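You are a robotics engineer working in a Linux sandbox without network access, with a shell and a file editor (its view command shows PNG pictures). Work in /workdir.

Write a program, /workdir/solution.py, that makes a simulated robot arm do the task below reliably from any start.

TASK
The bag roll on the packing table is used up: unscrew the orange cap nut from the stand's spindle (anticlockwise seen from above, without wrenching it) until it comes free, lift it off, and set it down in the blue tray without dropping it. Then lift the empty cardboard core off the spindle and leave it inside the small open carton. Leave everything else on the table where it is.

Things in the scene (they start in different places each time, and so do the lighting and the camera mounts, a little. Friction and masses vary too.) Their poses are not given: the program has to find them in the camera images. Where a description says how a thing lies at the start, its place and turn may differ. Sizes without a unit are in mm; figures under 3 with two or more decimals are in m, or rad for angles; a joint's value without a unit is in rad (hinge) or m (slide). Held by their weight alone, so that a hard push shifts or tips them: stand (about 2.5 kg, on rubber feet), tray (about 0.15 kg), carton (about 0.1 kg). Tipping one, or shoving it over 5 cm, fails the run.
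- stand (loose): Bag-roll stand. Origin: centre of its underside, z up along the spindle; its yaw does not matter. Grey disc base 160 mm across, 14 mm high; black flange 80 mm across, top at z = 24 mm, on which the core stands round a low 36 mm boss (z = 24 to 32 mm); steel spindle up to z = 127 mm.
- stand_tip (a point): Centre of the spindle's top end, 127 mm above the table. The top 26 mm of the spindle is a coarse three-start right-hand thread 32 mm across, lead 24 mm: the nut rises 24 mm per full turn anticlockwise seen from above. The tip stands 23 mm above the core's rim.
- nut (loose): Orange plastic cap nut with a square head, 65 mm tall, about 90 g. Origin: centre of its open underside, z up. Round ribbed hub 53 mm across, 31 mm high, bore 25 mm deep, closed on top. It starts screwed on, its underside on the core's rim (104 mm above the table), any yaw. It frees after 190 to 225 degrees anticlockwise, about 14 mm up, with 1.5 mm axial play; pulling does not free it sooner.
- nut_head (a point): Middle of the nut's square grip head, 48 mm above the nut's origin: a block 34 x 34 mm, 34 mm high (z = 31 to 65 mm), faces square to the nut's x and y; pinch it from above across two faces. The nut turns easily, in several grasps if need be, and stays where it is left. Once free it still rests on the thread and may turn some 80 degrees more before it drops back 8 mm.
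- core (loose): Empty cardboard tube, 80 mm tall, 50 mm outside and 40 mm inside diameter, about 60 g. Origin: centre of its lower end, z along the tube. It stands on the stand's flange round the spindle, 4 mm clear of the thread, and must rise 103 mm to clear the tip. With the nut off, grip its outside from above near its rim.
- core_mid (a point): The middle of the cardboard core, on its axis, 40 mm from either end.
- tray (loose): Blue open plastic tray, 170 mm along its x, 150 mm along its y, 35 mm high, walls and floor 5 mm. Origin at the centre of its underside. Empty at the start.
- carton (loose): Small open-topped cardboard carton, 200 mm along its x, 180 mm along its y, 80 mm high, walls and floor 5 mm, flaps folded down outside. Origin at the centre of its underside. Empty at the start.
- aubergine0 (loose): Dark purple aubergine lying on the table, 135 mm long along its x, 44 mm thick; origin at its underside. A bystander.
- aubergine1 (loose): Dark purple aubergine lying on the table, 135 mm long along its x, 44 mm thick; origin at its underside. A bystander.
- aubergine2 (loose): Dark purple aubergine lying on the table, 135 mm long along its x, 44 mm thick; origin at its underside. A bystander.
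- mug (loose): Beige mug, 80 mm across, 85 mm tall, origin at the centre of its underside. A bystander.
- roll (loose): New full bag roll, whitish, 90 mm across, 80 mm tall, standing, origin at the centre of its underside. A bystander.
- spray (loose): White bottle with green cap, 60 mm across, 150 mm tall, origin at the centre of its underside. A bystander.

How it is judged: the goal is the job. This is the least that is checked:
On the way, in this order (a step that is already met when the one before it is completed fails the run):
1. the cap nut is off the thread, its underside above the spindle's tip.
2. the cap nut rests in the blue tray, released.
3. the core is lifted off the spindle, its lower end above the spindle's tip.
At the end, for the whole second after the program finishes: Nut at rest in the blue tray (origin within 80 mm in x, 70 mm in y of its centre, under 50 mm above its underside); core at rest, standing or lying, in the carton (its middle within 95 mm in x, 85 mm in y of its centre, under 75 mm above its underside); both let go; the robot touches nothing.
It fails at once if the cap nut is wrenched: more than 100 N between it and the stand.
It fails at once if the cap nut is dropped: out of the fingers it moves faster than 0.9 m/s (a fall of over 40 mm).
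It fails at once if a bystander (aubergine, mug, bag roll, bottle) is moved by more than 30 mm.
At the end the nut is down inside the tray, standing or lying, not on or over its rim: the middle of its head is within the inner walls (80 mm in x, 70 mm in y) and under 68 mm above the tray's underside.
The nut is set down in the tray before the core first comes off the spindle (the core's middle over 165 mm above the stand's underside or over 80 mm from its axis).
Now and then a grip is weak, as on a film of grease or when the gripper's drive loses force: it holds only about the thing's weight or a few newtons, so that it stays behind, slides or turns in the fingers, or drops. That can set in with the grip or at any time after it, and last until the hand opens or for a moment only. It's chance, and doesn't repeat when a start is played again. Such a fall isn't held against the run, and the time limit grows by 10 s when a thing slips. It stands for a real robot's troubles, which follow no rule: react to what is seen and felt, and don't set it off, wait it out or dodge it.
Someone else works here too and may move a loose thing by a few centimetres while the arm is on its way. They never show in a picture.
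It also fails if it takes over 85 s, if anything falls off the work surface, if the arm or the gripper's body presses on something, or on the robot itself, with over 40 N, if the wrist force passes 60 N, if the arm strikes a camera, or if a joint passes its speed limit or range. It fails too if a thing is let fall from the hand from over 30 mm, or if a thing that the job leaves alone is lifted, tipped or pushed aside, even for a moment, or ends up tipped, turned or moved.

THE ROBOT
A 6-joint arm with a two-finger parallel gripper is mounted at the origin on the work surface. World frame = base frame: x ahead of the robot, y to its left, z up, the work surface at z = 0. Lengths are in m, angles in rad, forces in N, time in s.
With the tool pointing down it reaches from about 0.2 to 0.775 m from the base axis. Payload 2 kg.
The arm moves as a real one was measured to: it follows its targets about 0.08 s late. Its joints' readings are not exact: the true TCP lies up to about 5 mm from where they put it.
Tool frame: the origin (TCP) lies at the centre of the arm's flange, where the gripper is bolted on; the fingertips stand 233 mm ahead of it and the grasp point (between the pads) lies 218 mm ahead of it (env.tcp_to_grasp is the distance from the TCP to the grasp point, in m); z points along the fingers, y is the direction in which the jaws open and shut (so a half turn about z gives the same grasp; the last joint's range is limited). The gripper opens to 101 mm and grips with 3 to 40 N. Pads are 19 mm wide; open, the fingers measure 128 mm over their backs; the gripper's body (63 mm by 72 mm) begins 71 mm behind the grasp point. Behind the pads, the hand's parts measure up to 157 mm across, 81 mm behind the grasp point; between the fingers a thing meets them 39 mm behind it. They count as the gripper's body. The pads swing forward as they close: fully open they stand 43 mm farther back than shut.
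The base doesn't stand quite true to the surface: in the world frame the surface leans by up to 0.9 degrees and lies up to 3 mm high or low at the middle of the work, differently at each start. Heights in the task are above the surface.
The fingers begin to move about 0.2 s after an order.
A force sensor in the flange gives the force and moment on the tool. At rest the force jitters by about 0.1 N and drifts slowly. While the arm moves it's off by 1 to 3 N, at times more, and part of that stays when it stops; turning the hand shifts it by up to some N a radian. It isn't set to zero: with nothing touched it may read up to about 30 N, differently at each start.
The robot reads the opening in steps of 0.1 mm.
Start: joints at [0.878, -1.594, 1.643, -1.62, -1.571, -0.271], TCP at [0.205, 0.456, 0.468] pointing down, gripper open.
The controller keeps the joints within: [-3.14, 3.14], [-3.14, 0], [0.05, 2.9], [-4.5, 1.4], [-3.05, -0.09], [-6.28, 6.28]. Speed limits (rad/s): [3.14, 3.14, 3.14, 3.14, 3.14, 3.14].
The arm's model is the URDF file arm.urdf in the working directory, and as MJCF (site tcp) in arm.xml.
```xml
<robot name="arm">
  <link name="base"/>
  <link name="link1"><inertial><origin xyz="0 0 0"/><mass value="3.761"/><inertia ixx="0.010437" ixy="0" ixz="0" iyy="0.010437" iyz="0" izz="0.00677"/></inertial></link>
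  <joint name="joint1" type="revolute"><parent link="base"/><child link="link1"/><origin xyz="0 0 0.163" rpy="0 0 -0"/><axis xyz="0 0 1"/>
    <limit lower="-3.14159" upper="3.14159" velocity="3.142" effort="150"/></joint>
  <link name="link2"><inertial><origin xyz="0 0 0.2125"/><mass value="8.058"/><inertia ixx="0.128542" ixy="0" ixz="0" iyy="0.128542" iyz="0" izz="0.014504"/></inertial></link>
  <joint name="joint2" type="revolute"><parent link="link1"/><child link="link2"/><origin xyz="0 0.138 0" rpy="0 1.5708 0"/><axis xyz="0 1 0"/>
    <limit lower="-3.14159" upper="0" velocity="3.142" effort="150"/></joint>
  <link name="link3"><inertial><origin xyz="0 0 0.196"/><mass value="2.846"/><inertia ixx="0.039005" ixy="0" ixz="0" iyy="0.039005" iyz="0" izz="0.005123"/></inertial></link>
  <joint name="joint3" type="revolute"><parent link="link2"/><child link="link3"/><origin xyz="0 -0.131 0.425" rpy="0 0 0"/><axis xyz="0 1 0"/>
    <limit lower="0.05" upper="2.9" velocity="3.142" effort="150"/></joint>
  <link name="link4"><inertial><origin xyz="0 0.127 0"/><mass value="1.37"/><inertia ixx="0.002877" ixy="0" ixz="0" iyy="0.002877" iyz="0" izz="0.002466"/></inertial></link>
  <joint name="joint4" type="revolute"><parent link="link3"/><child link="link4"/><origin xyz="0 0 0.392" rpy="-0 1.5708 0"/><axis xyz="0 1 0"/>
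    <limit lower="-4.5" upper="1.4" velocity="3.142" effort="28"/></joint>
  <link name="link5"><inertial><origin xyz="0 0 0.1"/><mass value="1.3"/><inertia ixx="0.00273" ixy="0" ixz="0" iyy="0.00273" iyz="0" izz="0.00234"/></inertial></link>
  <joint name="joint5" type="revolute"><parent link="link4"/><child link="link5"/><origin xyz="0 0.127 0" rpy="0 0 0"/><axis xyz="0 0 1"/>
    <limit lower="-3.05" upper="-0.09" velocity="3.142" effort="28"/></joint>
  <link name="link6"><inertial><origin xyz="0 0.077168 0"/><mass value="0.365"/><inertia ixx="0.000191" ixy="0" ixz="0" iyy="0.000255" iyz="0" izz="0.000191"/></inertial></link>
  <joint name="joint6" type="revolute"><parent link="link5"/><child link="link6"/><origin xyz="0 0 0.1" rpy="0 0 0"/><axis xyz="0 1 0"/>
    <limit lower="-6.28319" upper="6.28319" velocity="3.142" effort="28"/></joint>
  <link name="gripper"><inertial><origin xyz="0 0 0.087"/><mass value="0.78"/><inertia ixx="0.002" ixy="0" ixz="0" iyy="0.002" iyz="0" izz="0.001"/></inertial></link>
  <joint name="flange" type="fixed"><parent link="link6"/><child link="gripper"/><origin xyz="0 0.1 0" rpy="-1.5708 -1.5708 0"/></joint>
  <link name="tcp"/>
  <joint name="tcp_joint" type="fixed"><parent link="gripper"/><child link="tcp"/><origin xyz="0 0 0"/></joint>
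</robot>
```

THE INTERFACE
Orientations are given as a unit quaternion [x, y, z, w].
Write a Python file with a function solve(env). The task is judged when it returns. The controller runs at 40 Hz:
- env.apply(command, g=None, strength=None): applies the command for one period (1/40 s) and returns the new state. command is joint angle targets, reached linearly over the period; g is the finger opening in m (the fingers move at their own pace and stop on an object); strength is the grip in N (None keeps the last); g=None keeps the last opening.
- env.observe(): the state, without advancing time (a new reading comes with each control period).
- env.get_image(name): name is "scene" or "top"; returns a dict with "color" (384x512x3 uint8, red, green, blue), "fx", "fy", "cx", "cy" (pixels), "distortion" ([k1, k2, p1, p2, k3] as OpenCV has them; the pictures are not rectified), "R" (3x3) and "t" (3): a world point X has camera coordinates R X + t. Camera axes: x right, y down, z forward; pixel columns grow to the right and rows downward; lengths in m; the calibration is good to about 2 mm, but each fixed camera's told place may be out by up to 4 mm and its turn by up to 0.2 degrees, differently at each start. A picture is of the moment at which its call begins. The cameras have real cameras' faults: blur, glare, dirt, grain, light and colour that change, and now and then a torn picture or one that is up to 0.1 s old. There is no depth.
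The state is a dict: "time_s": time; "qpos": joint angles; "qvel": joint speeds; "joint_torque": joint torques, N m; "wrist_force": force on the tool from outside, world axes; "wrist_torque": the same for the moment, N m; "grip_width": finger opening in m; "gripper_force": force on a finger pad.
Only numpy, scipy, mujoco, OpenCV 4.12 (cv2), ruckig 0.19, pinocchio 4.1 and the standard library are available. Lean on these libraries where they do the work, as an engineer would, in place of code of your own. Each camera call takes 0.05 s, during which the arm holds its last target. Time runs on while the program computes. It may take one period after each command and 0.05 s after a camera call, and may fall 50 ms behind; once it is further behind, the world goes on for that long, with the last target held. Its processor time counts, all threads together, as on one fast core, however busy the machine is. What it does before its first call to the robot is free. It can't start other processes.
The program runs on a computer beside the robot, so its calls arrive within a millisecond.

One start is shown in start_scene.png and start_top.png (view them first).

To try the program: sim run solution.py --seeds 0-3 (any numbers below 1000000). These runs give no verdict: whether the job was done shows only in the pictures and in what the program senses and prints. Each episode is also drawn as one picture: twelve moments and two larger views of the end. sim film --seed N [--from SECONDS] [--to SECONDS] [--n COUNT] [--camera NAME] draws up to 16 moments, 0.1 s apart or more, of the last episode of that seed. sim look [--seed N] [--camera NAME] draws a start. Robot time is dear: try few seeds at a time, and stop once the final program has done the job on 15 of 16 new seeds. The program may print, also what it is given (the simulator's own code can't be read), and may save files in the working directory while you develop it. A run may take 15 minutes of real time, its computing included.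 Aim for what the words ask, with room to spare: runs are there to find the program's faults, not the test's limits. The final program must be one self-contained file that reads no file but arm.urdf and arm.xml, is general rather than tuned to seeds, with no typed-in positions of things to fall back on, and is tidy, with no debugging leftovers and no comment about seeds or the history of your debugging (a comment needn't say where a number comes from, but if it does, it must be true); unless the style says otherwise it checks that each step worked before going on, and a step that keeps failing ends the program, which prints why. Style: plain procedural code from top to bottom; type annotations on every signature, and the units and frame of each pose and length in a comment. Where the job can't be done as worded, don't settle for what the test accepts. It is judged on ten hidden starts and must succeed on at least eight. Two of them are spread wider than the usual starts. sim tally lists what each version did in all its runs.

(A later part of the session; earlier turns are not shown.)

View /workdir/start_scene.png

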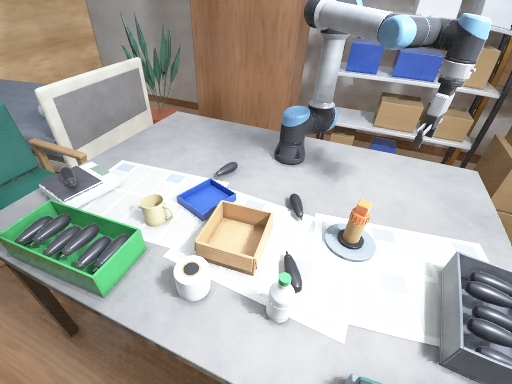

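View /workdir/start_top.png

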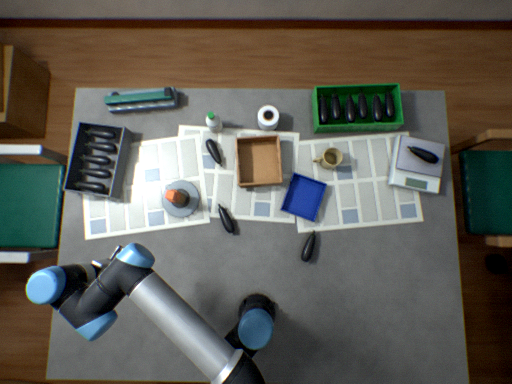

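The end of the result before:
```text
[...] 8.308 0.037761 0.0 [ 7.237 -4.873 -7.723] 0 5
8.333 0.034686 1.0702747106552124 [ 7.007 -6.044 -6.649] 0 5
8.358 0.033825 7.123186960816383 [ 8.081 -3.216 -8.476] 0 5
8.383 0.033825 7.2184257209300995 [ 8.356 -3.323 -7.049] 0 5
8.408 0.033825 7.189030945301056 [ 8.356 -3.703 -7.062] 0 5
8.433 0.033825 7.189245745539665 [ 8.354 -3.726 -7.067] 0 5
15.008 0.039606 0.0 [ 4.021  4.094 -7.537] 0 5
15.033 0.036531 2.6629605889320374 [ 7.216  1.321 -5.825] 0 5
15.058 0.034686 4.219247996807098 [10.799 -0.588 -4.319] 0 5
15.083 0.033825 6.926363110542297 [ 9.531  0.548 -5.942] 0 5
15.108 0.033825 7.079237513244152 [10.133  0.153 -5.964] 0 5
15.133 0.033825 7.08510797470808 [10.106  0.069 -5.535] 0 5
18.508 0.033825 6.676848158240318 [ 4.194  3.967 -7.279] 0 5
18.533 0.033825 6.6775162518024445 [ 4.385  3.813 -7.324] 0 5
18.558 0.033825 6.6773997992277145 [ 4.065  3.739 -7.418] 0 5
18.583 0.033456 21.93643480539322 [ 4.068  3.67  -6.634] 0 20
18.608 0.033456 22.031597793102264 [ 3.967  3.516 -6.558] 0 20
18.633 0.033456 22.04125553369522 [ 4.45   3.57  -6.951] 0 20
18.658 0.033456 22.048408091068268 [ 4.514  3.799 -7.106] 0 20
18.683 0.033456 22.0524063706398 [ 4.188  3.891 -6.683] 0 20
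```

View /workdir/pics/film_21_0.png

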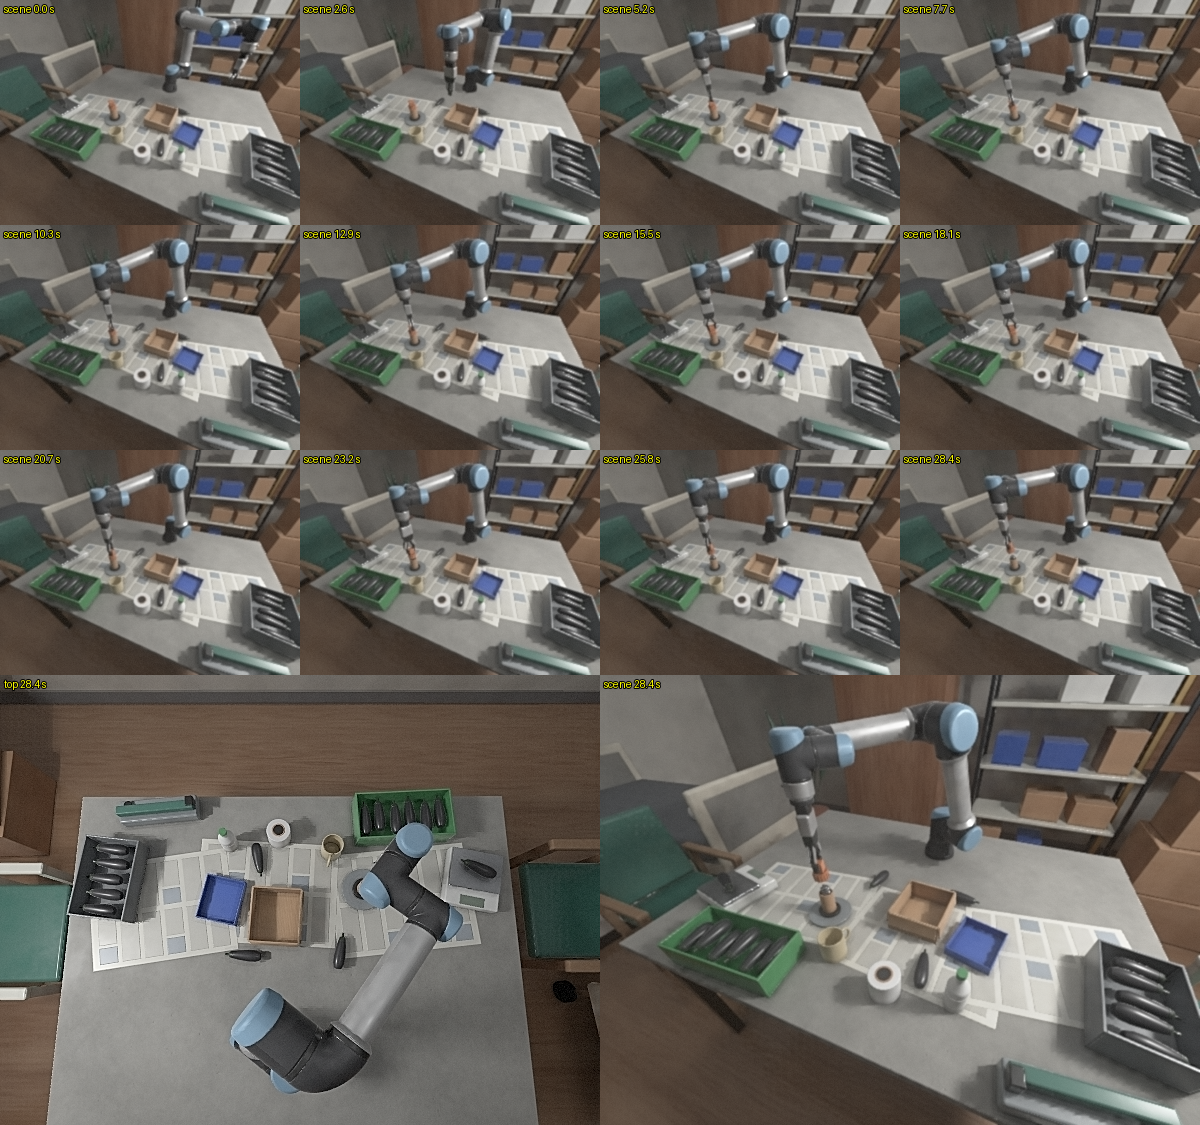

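```bash
cd /workdir; cat > dev/p3.py <<'E'


def hold(robot: Robot, duration: float) -> None:
    """Keep the hand where it is for a time in s."""
    for _ in range(round(duration / PERIOD)):
        step(robot, robot["target"])


def zero_wrist(robot: Robot) -> None:
    """Let the arm settle, and take what the wrist then reads (N, N m, tool frame) as no contact."""
    hold(robot, 0.15)
    readings = []
    for _ in range(4):
        hold(robot, PERIOD)
        turn = flange(robot, robot["state"]["qpos"])[1]
        readings.append(np.array([robot["state"]["wrist_force"], robot["state"]["wrist_torque"]]) @ turn)
    robot["zero"] = np.mean(readings, axis=0)


def felt(robot: Robot) -> Array:
    """Force on the fingers (N, world axes); its level part comes from the moment, which drifts less."""
    turn = flange(robot, robot["state"]["qpos"])[1]
    force, moment = np.array([robot["state"]["wrist_force"], robot["state"]["wrist_torque"]]) - robot["zero"] @ turn.T
    return np.array([-moment[1] / SENSOR_LEVER, moment[0] / SENSOR_LEVER, force[2]])


def giving_way(robot: Robot, vertically: bool) -> Array:
    """Change of the hand pose over one period that relieves the force on the fingers."""
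    force = felt(robot)
    force[2] = 0.5 * (force[2] - np.clip(force[2], -2.5, 2.5)) if vertically else 0.0
    return np.r_[np.clip(COMPLIANCE * force, -0.012, 0.012) * PERIOD, 0]


def move(robot: Robot, goal: Array, speed: float) -> None:
    """Go through free space to a hand pose, at a speed in m/s."""
    for pose in path(robot["target"], goal, speed):
        step(robot, pose)


def at_height(robot: Robot, height: float) -> Array:
    """The commanded hand pose with its world z set to a height in m."""
    return np.r_[robot["target"][:2], height, robot["target"][3]]


def lower(robot: Robot, height: float, speed: float) -> bool:
    """Lower the hand to a world height (m) at a speed (m/s). True if it has stopped on something instead."""
    zero_wrist(robot)
    while robot["target"][2] > height + 1e-5:
        for pose in path(robot["target"], at_height(robot, height), speed):
            step(robot, pose)
            if felt(robot)[2] > TOUCH_FORCE:
                contact = hand_pose(robot)[2]
                step(robot, at_height(robot, contact - 0.001))
                hold(robot, 0.15)
                if felt(robot)[2] > 0.75 * TOUCH_FORCE:  # a real contact is still there at rest
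                    move(robot, at_height(robot, contact), 0.05)
                    return True
                break
    return False


def nearest_yaw(yaw: float, period: float, near: float) -> float:
    """The heading, among those a whole number of periods from yaw, that is closest to near; all in rad."""
    return yaw + period * round((near - yaw) / period)


def require(condition: bool, reason: str) -> None:
    """End the present attempt, for the reason given, unless the condition holds."""
    if not condition:
        raise RuntimeError(reason)


# ---------------------------------------------------------------- gripping


def set_fingers(robot: Robot, opening: float) -> None:
    """Bring the fingers to an opening in m and wait for them."""
    for _ in range(round(2.5 / PERIOD)):
        step(robot, robot["target"], opening)
        if abs(robot["state"]["grip_width"] - opening) < 0.003:
            robot["held"] = None
            return
    raise RuntimeError(f"the fingers do not reach an opening of {opening * 1000:.0f} mm")


def squeeze(robot: Robot, strength: float, widest: float) -> float:
    """Close with a strength (N) on a thing up to widest (m), centring the hand on it. Returns the opening in m."""
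    widths = []
    for _ in range(round(2.5 / PERIOD)):
        step(robot, robot["target"] + giving_way(robot, True), 0.0, strength)
        widths.append(robot["state"]["grip_width"])
        if len(widths) > 12 and widths[-1] < widest and np.ptp(widths[-6:]) < 0.0005 and np.hypot(*felt(robot)[:2]) < 0.8:
            break
    return widths[-1]


def grip(robot: Robot, narrowest: float, widest: float) -> None:
    """Close lightly, then firmly, and check that the opening is between narrowest and widest (m)."""
    zero_wrist(robot)
    squeeze(robot, LIGHT_GRIP, widest + 0.01)
    width = squeeze(robot, FIRM_GRIP, widest)
    require(narrowest < width < widest, f"the fingers closed to an unexpected {width * 1000:.0f} mm")
    robot["held"] = width
    require(is_firm(robot), "the grip is weak")


def is_held(robot: Robot) -> bool:
    """Whether the fingers are still about as far apart as when they took hold."""
    return abs(robot["state"]["grip_width"] - robot["held"]) < 0.004


def is_firm(robot: Robot) -> bool:
    """Whether the thing is held with something like the force ordered."""
    return is_held(robot) and robot["state"]["gripper_force"] > 0.4 * FIRM_GRIP


def lift(robot: Robot, height: float, speed: float) -> None:
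    """Raise the held thing until the hand is at a world height (m), at a speed (m/s), giving way sideways."""
    start, aside = robot["target"].copy(), np.zeros(4)
    for pose in path(start, at_height(robot, height), speed):
        aside += giving_way(robot, False)
        step(robot, pose + aside)
        require(is_held(robot), "it slipped out of the fingers while being lifted")
        if felt(robot)[2] < -SNAG_FORCE:
            move(robot, at_height(robot, max(start[2], hand_pose(robot)[2] - 0.003)), speed)
            lower(robot, start[2], speed)
            raise RuntimeError("it does not come free")


def carry(robot: Robot, goal: Array) -> None:
    """Take the held thing to a hand pose, and check that it has come along."""
    move(robot, goal, CARRY_SPEED)
    require(robot["state"]["grip_width"] > HEAD_WIDTH / 2, "it slipped out of the fingers on the way")


# ---------------------------------------------------------------- keeping track of the things


def look(robot: Robot, cameras: tuple[str, ...] = ("scene", "top")) -> list[View]:
    """Views of the table, with the arm and what it holds masked out."""
    hold(robot, 0.1)
    tcp = flange(robot, robot["state"]["qpos"])[0]
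    chain = robot["data"].xpos[1:].copy()
    chain = np.insert(chain, 2, chain[2] + chain[1] - chain[0], axis=0)  # the upper arm runs beside the forearm
    balls = [[*point, 0.07] for a, b in zip(chain, chain[1:]) for point in np.linspace(a, b, 8)]
    half = robot["state"]["grip_width"] / 2
    hand = [(0.05, 0.055), (0.10, 0.055), (0.14, 0.04 + half), (0.18, 0.025 + half), (0.215 - half, 0.02 + half)]
    if robot["held"]:
        hand += [(0.23, 0.045), (0.27, 0.045)]
    balls += [[tcp[0], tcp[1], tcp[2] - depth, radius] for depth, radius in hand]  # m below the TCP, m
    return [make_view([robot["env"].get_image(name) for _ in range(5)], np.array(balls)) for name in cameras]


def survey(robot: Robot, things: Things) -> list[View]:
    """Take the arm out of the picture, find the tray and the carton, and return the views."""
    move(robot, at_height(robot, TRAVEL_HEIGHT), CARRY_SPEED)
    move(robot, robot["start"], TRAVEL_SPEED)
    views = look(robot)
    for name, (colour, solid, size) in BOXES.items():
        pose, match = find_box(views, colour, solid, size)
        require(match > GOOD_MATCH, f"the {name} is not to be seen")
        things[name] = pose
    return views


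def beyond_walls(things: Things, name: str, point: Array) -> float:
    """How far (m) a world point lies outside the inner walls of the tray or the carton; negative inside."""
    offset, yaw = point[:2] - things[name][:2], things[name][3]
    local = np.abs([offset @ heading(yaw)[:2], offset @ heading(yaw + np.pi / 2)[:2]])
    return float(np.max(local - BOXES[name][2][:2] / 2 + WALL))


def floor_height(things: Things, point: Array) -> float:
    """Height (m) above the table of what a thing at a world point rests on."""
    if np.linalg.norm(point[:2] - things["stand"][:2]) < BASE_RADIUS:
        return BASE_HEIGHT
    return WALL if any(beyond_walls(things, name, point) < 0 for name in BOXES) else 0.0


def find_loose(views: list[View], things: Things, solid: Solid, places: list[Array]) -> tuple[Array, float]:
    """Thing pose and match of the nut or the core, standing or lying near one of some world places [x, y]."""
    radius, _, length = np.vstack(solid).max(0)
    fits = []
    for place in places:
        foot = np.r_[place[:2], floor_height(things, place)]
        standing = [np.r_[foot, 0, 0]]
        lying = [np.r_[foot + [0, 0, radius] - heading(yaw) * length / 2, yaw, np.pi / 2]
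                 for yaw in np.linspace(0, 2 * np.pi, 16, endpoint=False)]
        for guesses in (standing, lying[:4], lying[4:8], lying[8:12], lying[12:]):
            fits.append(fit(views, "red", solid, [fit(views, "red", solid, guesses)[0]]))
    return max(fits, key=lambda found: found[1])


def on_axis(pose: Array, height: float) -> Array:
    """World point (m) on a thing's own z axis, at a height (m) in its own frame, given its thing pose."""
    return placed([np.array([[0, 0, height]])], pose)[0][0]


def note_stand(views: list[View], things: Things, solid: Solid, pose: Array) -> None:
    """Record the stand's thing pose, and by how much (m, world axes) the scene camera alone misses it."""
    things["stand"] = pose
    things["scene_error"] = fit(views[:1], "warm", solid, [pose])[0][:2] - pose[:2]


def hover_over_stand(robot: Robot, things: Things, solid: Solid, yaw: float) -> list[View]:
    """Bring the hand over the spindle at a yaw (rad), following the stand if it has been moved.

    Returns the views that showed it in a new place, or none if it is where it was.
    """
    moved: list[View] = []
    for _ in range(3):
        move(robot, np.r_[things["stand"][:2] + things["hand_error"][:2], TRAVEL_HEIGHT, yaw], TRAVEL_SPEED)
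        views = look(robot, ("scene",))
        follow_box(views, things, "carton")
        views = without(views, placed(CARTON, things["carton"]))
        pose, match = find_stand_near(views, solid, things["stand"])
        pose[:2] -= things["scene_error"]
        if match < SURE_MATCH or np.linalg.norm(pose[:2] - things["stand"][:2]) < 0.008:
            break
        things["stand"], moved = pose, views
    return moved


def follow_box(views: list[View], things: Things, name: str) -> bool:
    """Update the pose of the tray or the carton if the views show that it has been moved; True if so."""
    pose, match = find_box(views, *BOXES[name])
    moved = match > GOOD_MATCH and 0.012 < np.linalg.norm(pose[:2] - things[name][:2]) < 0.12
    if moved:
        things[name] = pose
    return moved


# ---------------------------------------------------------------- the steps of the job


def unscrew_nut(robot: Robot, things: Things, views: list[View]) -> float:
    """Unscrew the nut and lift it off. Returns how far (m) its underside hangs below the grasp point."""
    untouched = "nut_top" not in things
    seat = np.array([0, 0, NUT_SEAT if untouched else NUT_SEAT + 0.008, 0, 0])
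    yaw = nearest_yaw(head_yaw(views, things["stand"] + seat), np.pi / 2, FIRST_YAW)
    step(robot, robot["target"], 0.0, FIRM_GRIP)
    views = hover_over_stand(robot, things, STAND_WITH_NUT, yaw)
    if views:
        yaw = nearest_yaw(head_yaw(views, things["stand"] + seat), np.pi / 2, FIRST_YAW)

    # Touch the top of the head with the shut fingers: its height tells how far the nut has still to turn.
    set_fingers(robot, 0.0)
    seated = NUT_SEAT + NUT_HEIGHT + FINGERTIP + things["hand_error"][2]  # world z of the hand at the touch
    highest = seated + (0.016 if untouched else SPINDLE_TIP - NUT_SEAT + 0.005)
    move(robot, np.r_[robot["target"][:2], highest, yaw], 0.15)
    require(lower(robot, seated - 0.016, TOUCH_SPEED), "the fingertips missed the nut")
    top = robot["target"][2]
    if untouched:
        things["nut_top"], things["hand_error"][2] = top, top - seated
    angle = float(np.clip(FREEING_TURN - (top - things["nut_top"]) / LEAD, 0.2, FREEING_TURN))

    # Pinch across both pairs of faces in turn, which puts the hand on the spindle's axis.
    move(robot, at_height(robot, top + 0.005), 0.1)
    set_fingers(robot, NUT_OPENING)
    require(not lower(robot, top - HEAD_DEPTH, 0.04), "a finger came down on the nut")
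    zero_wrist(robot)
    require(squeeze(robot, LIGHT_GRIP, 1.45 * HEAD_WIDTH) > HEAD_WIDTH - 0.004, "the fingers missed the nut's head")
    set_fingers(robot, NUT_OPENING)
    move(robot, robot["target"] - [0, 0, 0, np.pi / 2], 0.1)
    grip(robot, HEAD_WIDTH - 0.003, HEAD_WIDTH + 0.003)

    # Follow the thread, giving way to whatever force builds up.
    aside = np.zeros(4)
    for pose in path(robot["target"], robot["target"] + [0, 0, LEAD * angle, angle], 0.1, UNSCREW_SPEED):
        aside += giving_way(robot, True)
        step(robot, pose + aside)
        require(is_held(robot), "the nut turned in the fingers")
        require(np.linalg.norm(felt(robot)) < BINDING_FORCE, "the nut binds")
    things["hand_error"][:2] = robot["target"][:2] - things["stand"][:2]
    require(is_firm(robot), "the grip is weak")
    hang = NUT_HEIGHT + FINGERTIP - HEAD_DEPTH
    lift(robot, things["hand_error"][2] + SPINDLE_TIP + hang + 0.008, 0.025)
    return hang


def draw_off_core(robot: Robot, things: Things, views: list[View]) -> float:
    """Lift the core off the spindle. Returns how far (m) its lower end hangs below the grasp point."""
    # The jaws open along the scene camera's line of sight, in which it judges the place least well.
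    sight = -views[0]["R"].T @ views[0]["t"] - things["stand"][:3]
    yaw = nearest_yaw(np.arctan2(sight[1], sight[0]), np.pi, 0.0)
    step(robot, robot["target"], CORE_OPENING)
    hover_over_stand(robot, things, STAND_WITH_CORE, yaw)
    table = things["hand_error"][2]
    move(robot, at_height(robot, table + SPINDLE_TIP + 0.01), CARRY_SPEED)
    require(not lower(robot, table + FLANGE_TOP + CORE_GRIP, 0.04), "a finger came down on the core")
    grip(robot, 2 * CORE_RADIUS - 0.004, 2 * CORE_RADIUS + 0.003)
    lift(robot, table + SPINDLE_TIP + CORE_GRIP + 0.01, 0.07)
    return CORE_GRIP


def finger_room(things: Things, grasp: Array, width: float) -> float:
    """Distance (m) from the fingers, at a hand pose round a thing of a width (m), to the nearest known obstacle."""
    room = []
    for side in (-1, 1):
        finger = grasp[:3] + side * (width / 2 + 0.018) * heading(grasp[3])
        room += [abs(beyond_walls(things, name, finger) - WALL / 2) for name in BOXES]
        room.append(np.linalg.norm(finger[:2] - things["stand"][:2]) - FLANGE_RADIUS)
        if "nut" in things:
            room.append(np.linalg.norm(finger[:2] - on_axis(things["nut"], HUB_HEIGHT)[:2]) - HUB_RADIUS)
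    return min(room)


def pick_up(robot: Robot, things: Things, grasps: list[tuple[Array, float]]) -> float:
    """Pick a fallen thing up by the first roomy one of some grasps (hand pose, the thing's width in m).

    Returns how far (m) its underside hangs below the grasp point.
    """
    grasp, width = max(grasps, key=lambda option: min(finger_room(things, *option), 0.025))
    hang = grasp[2] - floor_height(things, grasp)
    gap = np.clip(finger_room(things, grasp, width), 0.009, 0.016)  # m on each side of the thing
    goal = np.r_[grasp[:3] + things["hand_error"], nearest_yaw(grasp[3], np.pi, robot["start"][3])]
    require(REACH[0] < np.hypot(*goal[:2]) < REACH[1], "it has fallen out of reach")
    step(robot, robot["target"], width + 2 * gap)
    move(robot, np.r_[goal[:2], TRAVEL_HEIGHT, goal[3]], TRAVEL_SPEED)
    if not lower(robot, goal[2] + 0.07, 0.12):
        lower(robot, goal[2], 0.04)
    short = robot["target"][2] - goal[2]
    require(short < 0.01, "the fingers cannot get down beside it")
    if short > 1e-4:
        move(robot, robot["target"] + [0, 0, 0.002, 0], 0.05)
    grip(robot, min(width - 0.008, HEAD_WIDTH - 0.003), width + 0.008)
    move(robot, robot["target"] + [0, 0, 0.03, 0], 0.07)
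    return hang + short


def nut_grasps(views: list[View], nut: Array) -> list[tuple[Array, float]]:
    """Grasps (hand pose, width in m) of the loose nut at a thing pose, the best first."""
    if nut[4] == 0:
        yaw = head_yaw(views, nut)
        return [(np.r_[on_axis(nut, NUT_HEIGHT + FINGERTIP - HEAD_DEPTH + 0.002), yaw + turn], HEAD_WIDTH)
                for turn in (0, np.pi / 2)]
    sink = np.array([0, 0, 0.003])  # the half-open pads stand behind the grasp point
    return [(np.r_[on_axis(nut, 0.55 * HUB_HEIGHT) - sink, nut[3] + np.pi / 2], 2 * HUB_RADIUS),
            (np.r_[on_axis(nut, NUT_HEIGHT / 2) - 2 * sink, nut[3]], NUT_HEIGHT)]


def core_grasps(core: Array) -> list[tuple[Array, float]]:
    """Grasps (hand pose, width in m) of the loose core at a thing pose, the best first."""
    if core[4] == 0:
        return [(np.r_[on_axis(core, CORE_GRIP - 0.008), yaw], 2 * CORE_RADIUS) for yaw in np.arange(0, np.pi, 0.3)]
    sink = np.array([0, 0, 0.003])  # the half-open pads stand behind the grasp point
    return [(np.r_[on_axis(core, share * CORE_HEIGHT) - sink, core[3] + np.pi / 2], 2 * CORE_RADIUS)
            for share in (0.5, 0.25, 0.75)]


def set_down(robot: Robot, things: Things, name: str, hang: float) -> None:
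    """Set the held thing, hanging hang (m) below the grasp point, down in the middle of the tray or the carton."""
    table = things["hand_error"][2]
    carry(robot, at_height(robot, TRAVEL_HEIGHT))
    carry(robot, np.r_[things[name][:2], TRAVEL_HEIGHT, robot["target"][3]])
    for _ in range(3):
        if not follow_box(look(robot, ("scene",)), things, name):
            break
        carry(robot, np.r_[things[name][:2], TRAVEL_HEIGHT, robot["target"][3]])
    # The last stretch is slow and long enough for a thing that has slid down in the fingers.
    resting = table + WALL + hang
    if not lower(robot, resting + 0.03, 0.15):
        lower(robot, resting - 0.015, 1.5 * TOUCH_SPEED)
    set_fingers(robot, min(robot["held"] + 0.02, 0.1))
    move(robot, robot["target"] + [0, 0, 0.04, 0], 0.1)
    move(robot, at_height(robot, TRAVEL_HEIGHT), TRAVEL_SPEED)


def is_in_tray(things: Things, nut: Array) -> bool:
    """Whether both ends of the nut, at a thing pose, are inside the tray's walls."""
    return all(beyond_walls(things, "tray", on_axis(nut, height)) < -0.008 for height in (0.01, NUT_HEIGHT - 0.01))


def attempt_nut(robot: Robot, things: Things) -> None:
    """Find the nut, on the stand or wherever it has fallen, and put it in the tray."""
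    views = survey(robot, things)
    things.setdefault("empty_carton", carton_floor(views, things["carton"]))
    views = without(views, placed(CARTON, things["carton"]))
    stand, match = find_stand(views)
    nut, loose_match = stand, 0.0
    if "nut_top" in things:
        bare = without(views, placed(STAND_WITH_CORE, things["stand"]))
        nut, loose_match = find_loose(bare, things, NUT, blobs(bare, "red", HUB_HEIGHT, NUT_HEIGHT, 3))
    require(max(match, loose_match) > GOOD_MATCH, "the nut is not to be seen")
    if match > loose_match:
        note_stand(views, things, STAND_WITH_NUT, stand)
        hang = unscrew_nut(robot, things, views)
    elif is_in_tray(things, nut):
        things["nut"] = nut
        return
    else:
        hang = pick_up(robot, things, nut_grasps(views, nut))
    set_down(robot, things, "tray", hang)
    views = without(look(robot, ("scene",)), placed(CARTON, things["carton"]))
    nut, match = find_loose(views, things, NUT, [robot["target"][:2]])
    require(match > GOOD_MATCH and is_in_tray(things, nut), "the nut is not to be seen in the tray")
    things["nut"] = nut


def find_core(views: list[View], things: Things) -> tuple[str, Array]:
    """Where the core is ("spindle", "loose" or "carton"), with the thing pose of the stand, the core or the carton."""
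    change = floor_change(things["empty_carton"], carton_floor(views, things["carton"]))
    views = without(without(views, placed(CARTON, things["carton"])), placed(NUT, things["nut"]))
    stand, match = find_stand_near(views, STAND_WITH_CORE, things["stand"])
    core, loose_match = find_loose(views, things, CORE, blobs(views, "red", CORE_RADIUS, CORE_HEIGHT, 3))
    if max(match, loose_match) < SURE_MATCH and change > CORE_CHANGE:
        return "carton", things["carton"]
    require(max(match, loose_match) > GOOD_MATCH, "the core is not to be seen")
    if match < loose_match:
        return "loose", core
    note_stand(views, things, STAND_WITH_CORE, stand)
    return "spindle", stand


def attempt_core(robot: Robot, things: Things) -> None:
    """Take the core from the spindle, or from wherever it has fallen, and put it in the carton."""
    where, pose = find_core(survey(robot, things), things) if things["core_tried"] else ("spindle", things["stand"])
    things["core_tried"] = True
    if where == "carton":
        return
    hang = draw_off_core(robot, things) if where == "spindle" else pick_up(robot, things, core_grasps(pose))
    set_down(robot, things, "carton", hang)
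    require(find_core(survey(robot, things), things)[0] == "carton", "the core is not in the carton")


def persist(robot: Robot, things: Things, name: str, attempt: Callable[[Robot, Things], None]) -> bool:
    """Make attempts until one works; after a failed one, say why and free the fingers."""
    for count in range(1, ATTEMPTS + 1):
        try:
            if count > 1:
                set_fingers(robot, max(NUT_OPENING, robot["state"]["grip_width"]))
            attempt(robot, things)
            return True
        except RuntimeError as reason:
            print(f"{name}, attempt {count}, at {robot['state']['time_s']:.1f} s: {reason}")
    print(f"Stopping: the {name} could not be put away in {ATTEMPTS} attempts.")
    return False


def solve(env: Any) -> None:
    """Put the nut in the tray, then the core in the carton."""
    cv2.setNumThreads(1)
    robot = connect(env)
    things: Things = {"hand_error": np.zeros(3), "core_tried": False}
    if persist(robot, things, "nut", attempt_nut) and persist(robot, things, "core", attempt_core):
        print("Done: the nut is in the tray and the core is in the carton.")
E
python - <<'E'
s=''.join(open(f'dev/p{i}.py').read() for i in (1,2,3))
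def rep(a,b):
    global s
    assert s.count(a)==1,a
    s=s.replace(a,b)
rep('''PERIOD = 0.025  # s
REACH = (0.20, 0.79)  # m from the base axis
#MOTION_CONSTANTS
''','''# The arm and its motions.
PERIOD = 0.025  # s
REACH = (0.20, 0.78)  # m from the base axis
YAW_AT_ZERO = -np.pi / 2  # rad, the hand's yaw with the first and last joints at zero
JOINT_SPEED = 2.9  # rad/s, never commanded faster
TRAVEL_HEIGHT = 0.24  # m, world z of the hand: what it holds clears the tallest bystander
TRAVEL_SPEED, CARRY_SPEED, TOUCH_SPEED = 0.6, 0.25, 0.013  # m/s
FIRST_YAW = -2.0  # rad, about where the hand starts, so that the wrist has range for the whole turn
FREEING_TURN = np.radians(250)  # rad from the seat: past freeing, short of dropping back
UNSCREW_SPEED = 1.3  # rad/s

# Touch and grip.
SENSOR_LEVER = 0.33  # m, wrist moment per level force on the pads
COMPLIANCE = 0.001  # m/s per N
TOUCH_FORCE, SNAG_FORCE, BINDING_FORCE = 4.0, 10.0, 25.0  # N
LIGHT_GRIP, FIRM_GRIP = 3.0, 25.0  # N
FINGERTIP = 0.0145  # m from the grasp point to the tips of the shut fingers
HEAD_DEPTH = 0.031  # m that the hand goes down from touching the nut's top to gripping its head
CORE_GRIP = 0.070  # m, height of the grasp point in the core's frame; the palm then clears the spindle
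NUT_OPENING, CORE_OPENING = 0.072, 0.085  # m

# Checks.
GOOD_MATCH, SURE_MATCH = 0.6, 0.8  # correlation of an outline with the picture
CORE_CHANGE = 0.15  # change in log brightness by which a thing shows on the carton's floor
ATTEMPTS = 4

''')
rep('''Solid = list[Array]  # convex parts, each given by its corners (n x 3, m)
''','''Solid = list[Array]  # convex parts, each given by its corners (n x 3, m)
# What is known of the table: the thing poses "stand", "tray", "carton" and (once put away) "nut";
# "hand_error", where the hand feels the stand less where it is seen (m, world axes);
# "scene_error" (see note_stand); "nut_top", world z (m) of the hand touching the screwed-on nut;
# "empty_carton" (see carton_floor); and "core_tried", whether the core may have left the spindle.
Things = dict[str, Any]
''')
rep('''for part in NUT]
''','''for part in NUT]
BOXES = {"tray": ("blue", TRAY, TRAY_SIZE), "carton": ("warm", CARTON, CARTON_SIZE)}
''')
rep('''def head_yaw(''','''def find_stand_near(views: list[View], solid: Solid, stand: Array) -> tuple[Array, float]:
    """Thing pose and match of the stand, loaded as the solid says, within some cm of its last thing pose."""
    shifts = np.linspace(-0.06, 0.06, 11)  # m
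    rough = fit(views, "red", solid, [stand + [x, y, 0, 0, 0] for x in shifts for y in shifts])[0]
    return fit(views, "warm", solid, [rough])


def carton_floor(views: list[View], carton: Array) -> list[Array]:
    """For each camera, log brightness over the inside of the carton, on a grid in the carton's own frame."""
    x, y = np.meshgrid(*(np.arange(-half, half, 0.003) for half in CARTON_SIZE[:2] / 2 - 0.016))
    opening = np.column_stack([x.ravel(), y.ravel(), np.full(x.size, CARTON_SIZE[2])])
    points = placed([opening], np.r_[carton[:3], nearest_yaw(carton[3], np.pi, 0.0), 0])[0]
    return [np.log(sample(view, view["level"], points)).reshape(x.shape) for view in views]


def floor_change(before: list[Array], after: list[Array]) -> float:
    """The largest local change of log brightness between two results of carton_floor."""
    return max(float(np.abs(cv2.GaussianBlur(b - a, (0, 0), 2) - cv2.GaussianBlur(b - a, (0, 0), 10)).max())
               for a, b in zip(before, after))


def head_yaw(''')
rep('''"joints": np.array(state["qpos"])}''','''"joints": np.array(state["qpos"]), "held": None}''')
rep('''    request.max_velocity = [min(speed / length, turn_speed / angle)]
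''','''    swing = length / max(np.hypot(*np.linspace(start[:2], goal[:2]).T).min() - 0.06, 0.1)  # bounds the base's turn
    request.max_velocity = [min(speed / length, turn_speed / (angle + swing))]
''')
rep("turn_speed: float = 2.0","turn_speed: float = 2.5")
rep("def draw_off_core(robot: Robot, things: Things, views: list[View])","def draw_off_core(robot: Robot, things: Things)")
rep('''    sight = -views[0]["R"].T @ views[0]["t"] - things''','''    camera = robot["env"].get_image("scene")
    sight = -camera["R"].T @ camera["t"] - things''')
open('solution.py','w').write(s)
E
cat >> dev/log.py <<'E'

def _trace(name,show):
    f=globals()[name]
    def w(*a,**k):
        r=f(*a,**k); print('  ',name,show(a,r)); return r
    globals()[name]=w
np.set_printoptions(precision=3,suppress=True,linewidth=150)
_pm=lambda a,r:f'{r[0]} {r[1]:.2f}'
for _n in ('find_stand','find_stand_near','find_loose'): _trace(_n,_pm)
_trace('floor_change',lambda a,r:round(r,3))
_trace('squeeze',lambda a,r:f"t={a[0]['state']['time_s']:.1f} {a[1]} w={r*1e3:.1f} gf={a[0]['state']['gripper_force']:.1f} {a[0]['target']}")
E
cat > dev/go.sh <<'E'
# usage: go.sh [fault-file|-] seeds...
f=$1; shift; [ $f = - ] && f=/dev/null
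cat solution.py dev/log.py $f > dev/run.py
for s in "$@"; do sim run dev/run.py --seeds $s | grep -v '^1 run\|printed:'; mv data/run.pkl data/r$s.pkl; done
E
bash dev/go.sh - 1; python dev/plot.py data/r1.pkl
```

View /workdir/pics/plot.png

```text
seed 1: ran (46.21 s, 1.21 s of it while the program computed)
  peaks (forces smoothed over 0.04 s; joint_speed as a share of its limit): {'wrist_N': 21.78, 'joint_speed': 0.79}
       find_stand [0.482 0.418 0.    0.783 0.   ] 0.96
       find_stand_near [0.488 0.415 0.    0.713 0.   ] 0.99
       squeeze t=9.6 3.0 w=34.3 gf=2.3 [ 0.483  0.419  0.156 -2.356]
       squeeze t=12.3 3.0 w=34.2 gf=3.4 [ 0.483  0.418  0.156 -3.927]
       squeeze t=12.6 25.0 w=33.6 gf=25.6 [ 0.483  0.418  0.156 -3.927]
       find_loose [ 0.456 -0.175  0.032  3.642  1.571] 0.98
       find_stand_near [0.495 0.413 0.    1.044 0.   ] 0.90
       squeeze t=32.2 3.0 w=50.2 gf=4.3 [ 0.485  0.419  0.097 -0.311]
       squeeze t=32.5 25.0 w=49.2 gf=23.8 [ 0.484  0.419  0.097 -0.311]
       floor_change 0.659
       find_stand_near [0.416 0.341 0.    0.98  0.   ] 0.22
       find_loose [ 0.752 -0.15   0.    -0.366  0.   ] 0.79
    Done: the nut is in the tray and the core is in the carton.
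    T=44.8
seed 1 drawn, picture: /workdir/pics/film_22_1.png
```

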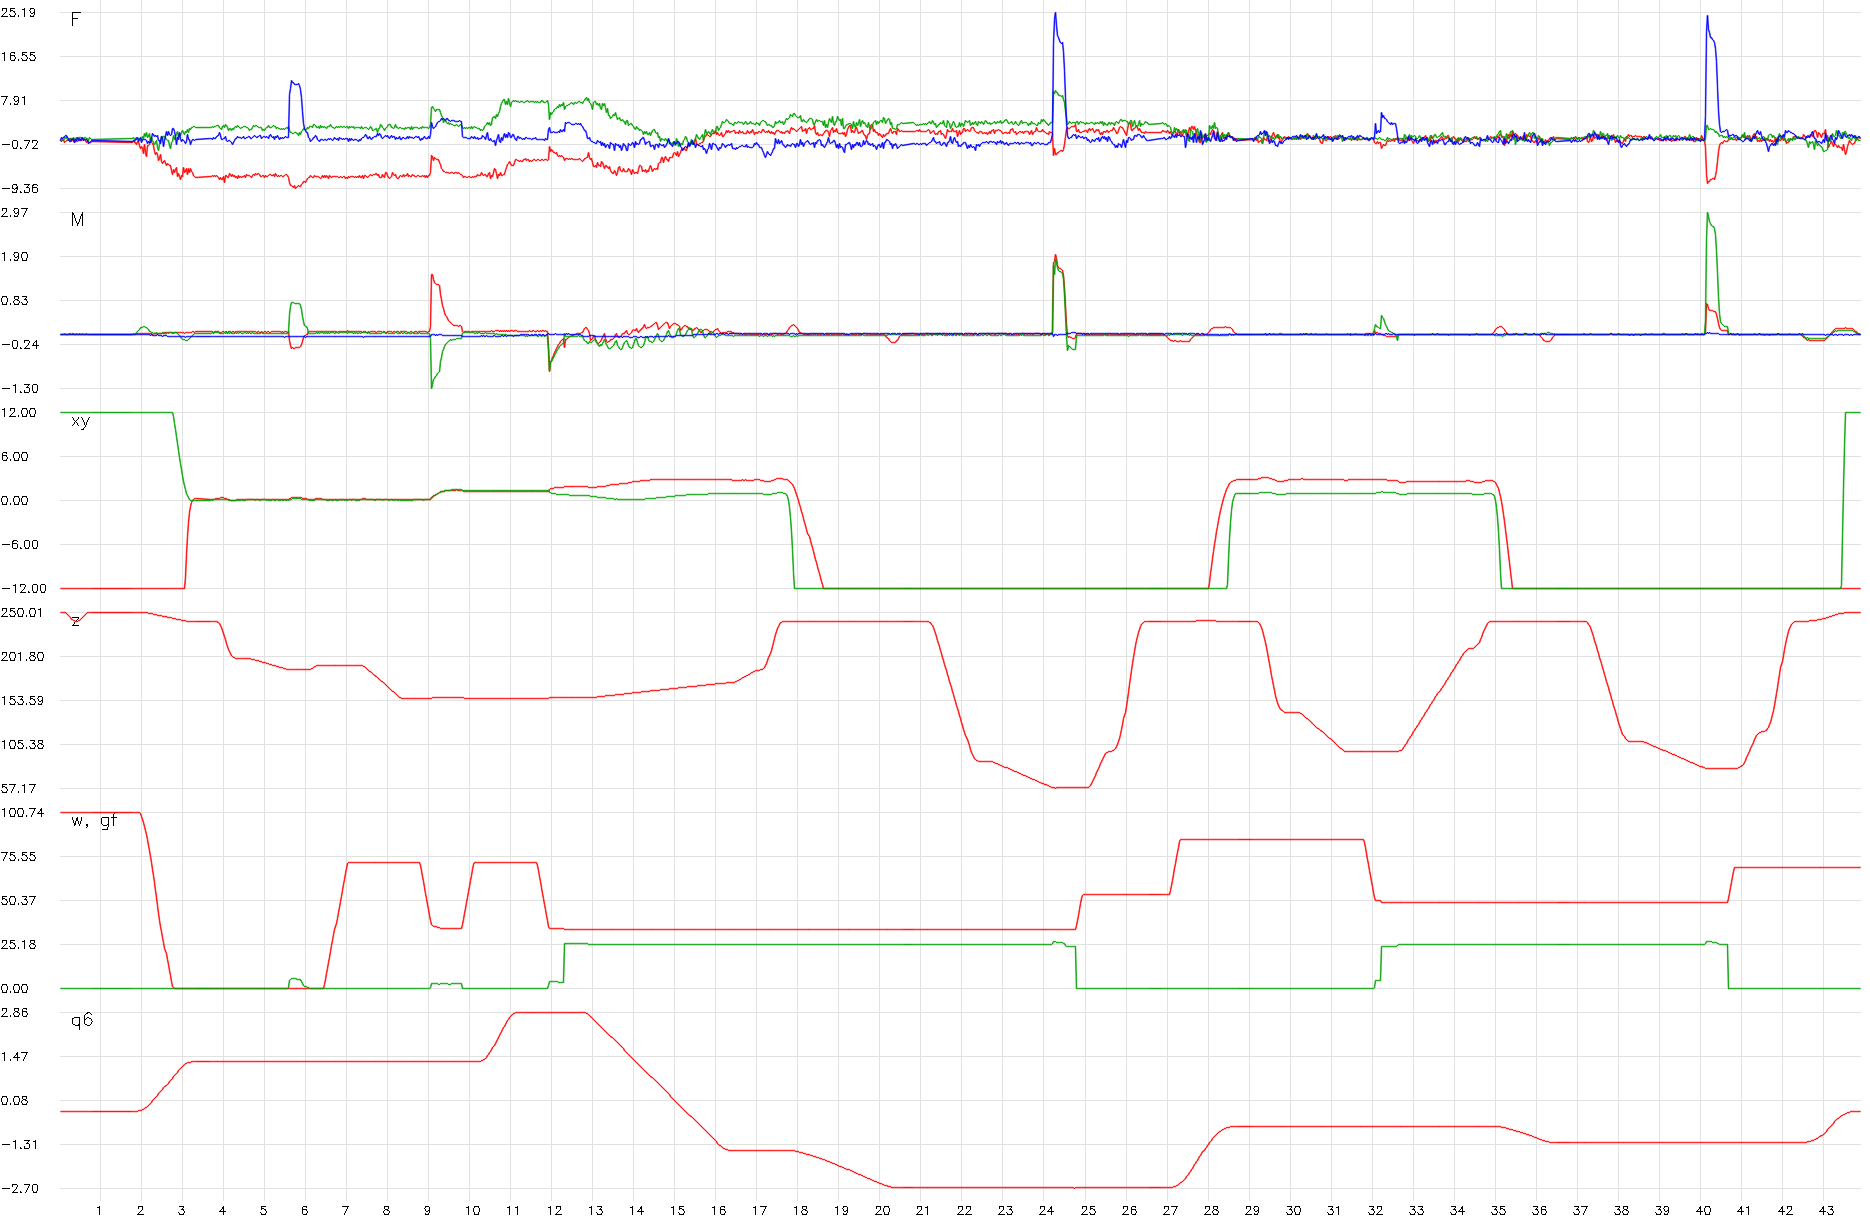

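View /workdir/pics/film_22_1.png

```bash
cd /workdir; cat > dev/looks.py <<'E'
import pickle,sys,numpy as np,cv2
sys.path.insert(0,'.')
def groups(f):
    L,I=pickle.load(open(f,'rb'));G=[]
    for st,n,i in I:
        if G and G[-1][1]==n and len(G[-1][2])<5 and st['time_s']-G[-1][0]['time_s']<.4: G[-1][2].append(i)
        else: G.append((st,n,[i]))
    return [g for g in G if len(g[2])==5]
if __name__=='__main__':
    T=[]
    for st,n,ims in groups(sys.argv[1]):
        im=np.mean([i['color'] for i in ims],0).astype(np.uint8)[(90 if n=='top' else 110):(280 if n=='top' else 300),105:435,::-1]
        im=cv2.resize(im,None,fx=2,fy=2,interpolation=cv2.INTER_CUBIC);cv2.putText(im,'%.1f'%st['time_s'],(5,20),0,.7,(0,0,255),2);T.append(im)
    while len(T)%3:T.append(T[0]*0)
    cv2.imwrite('pics/a.png',np.vstack([np.hstack(T[i:i+3]) for i in range(0,len(T),3)]))
E
python dev/looks.py data/r1.pkl
```

View /workdir/pics/a.png

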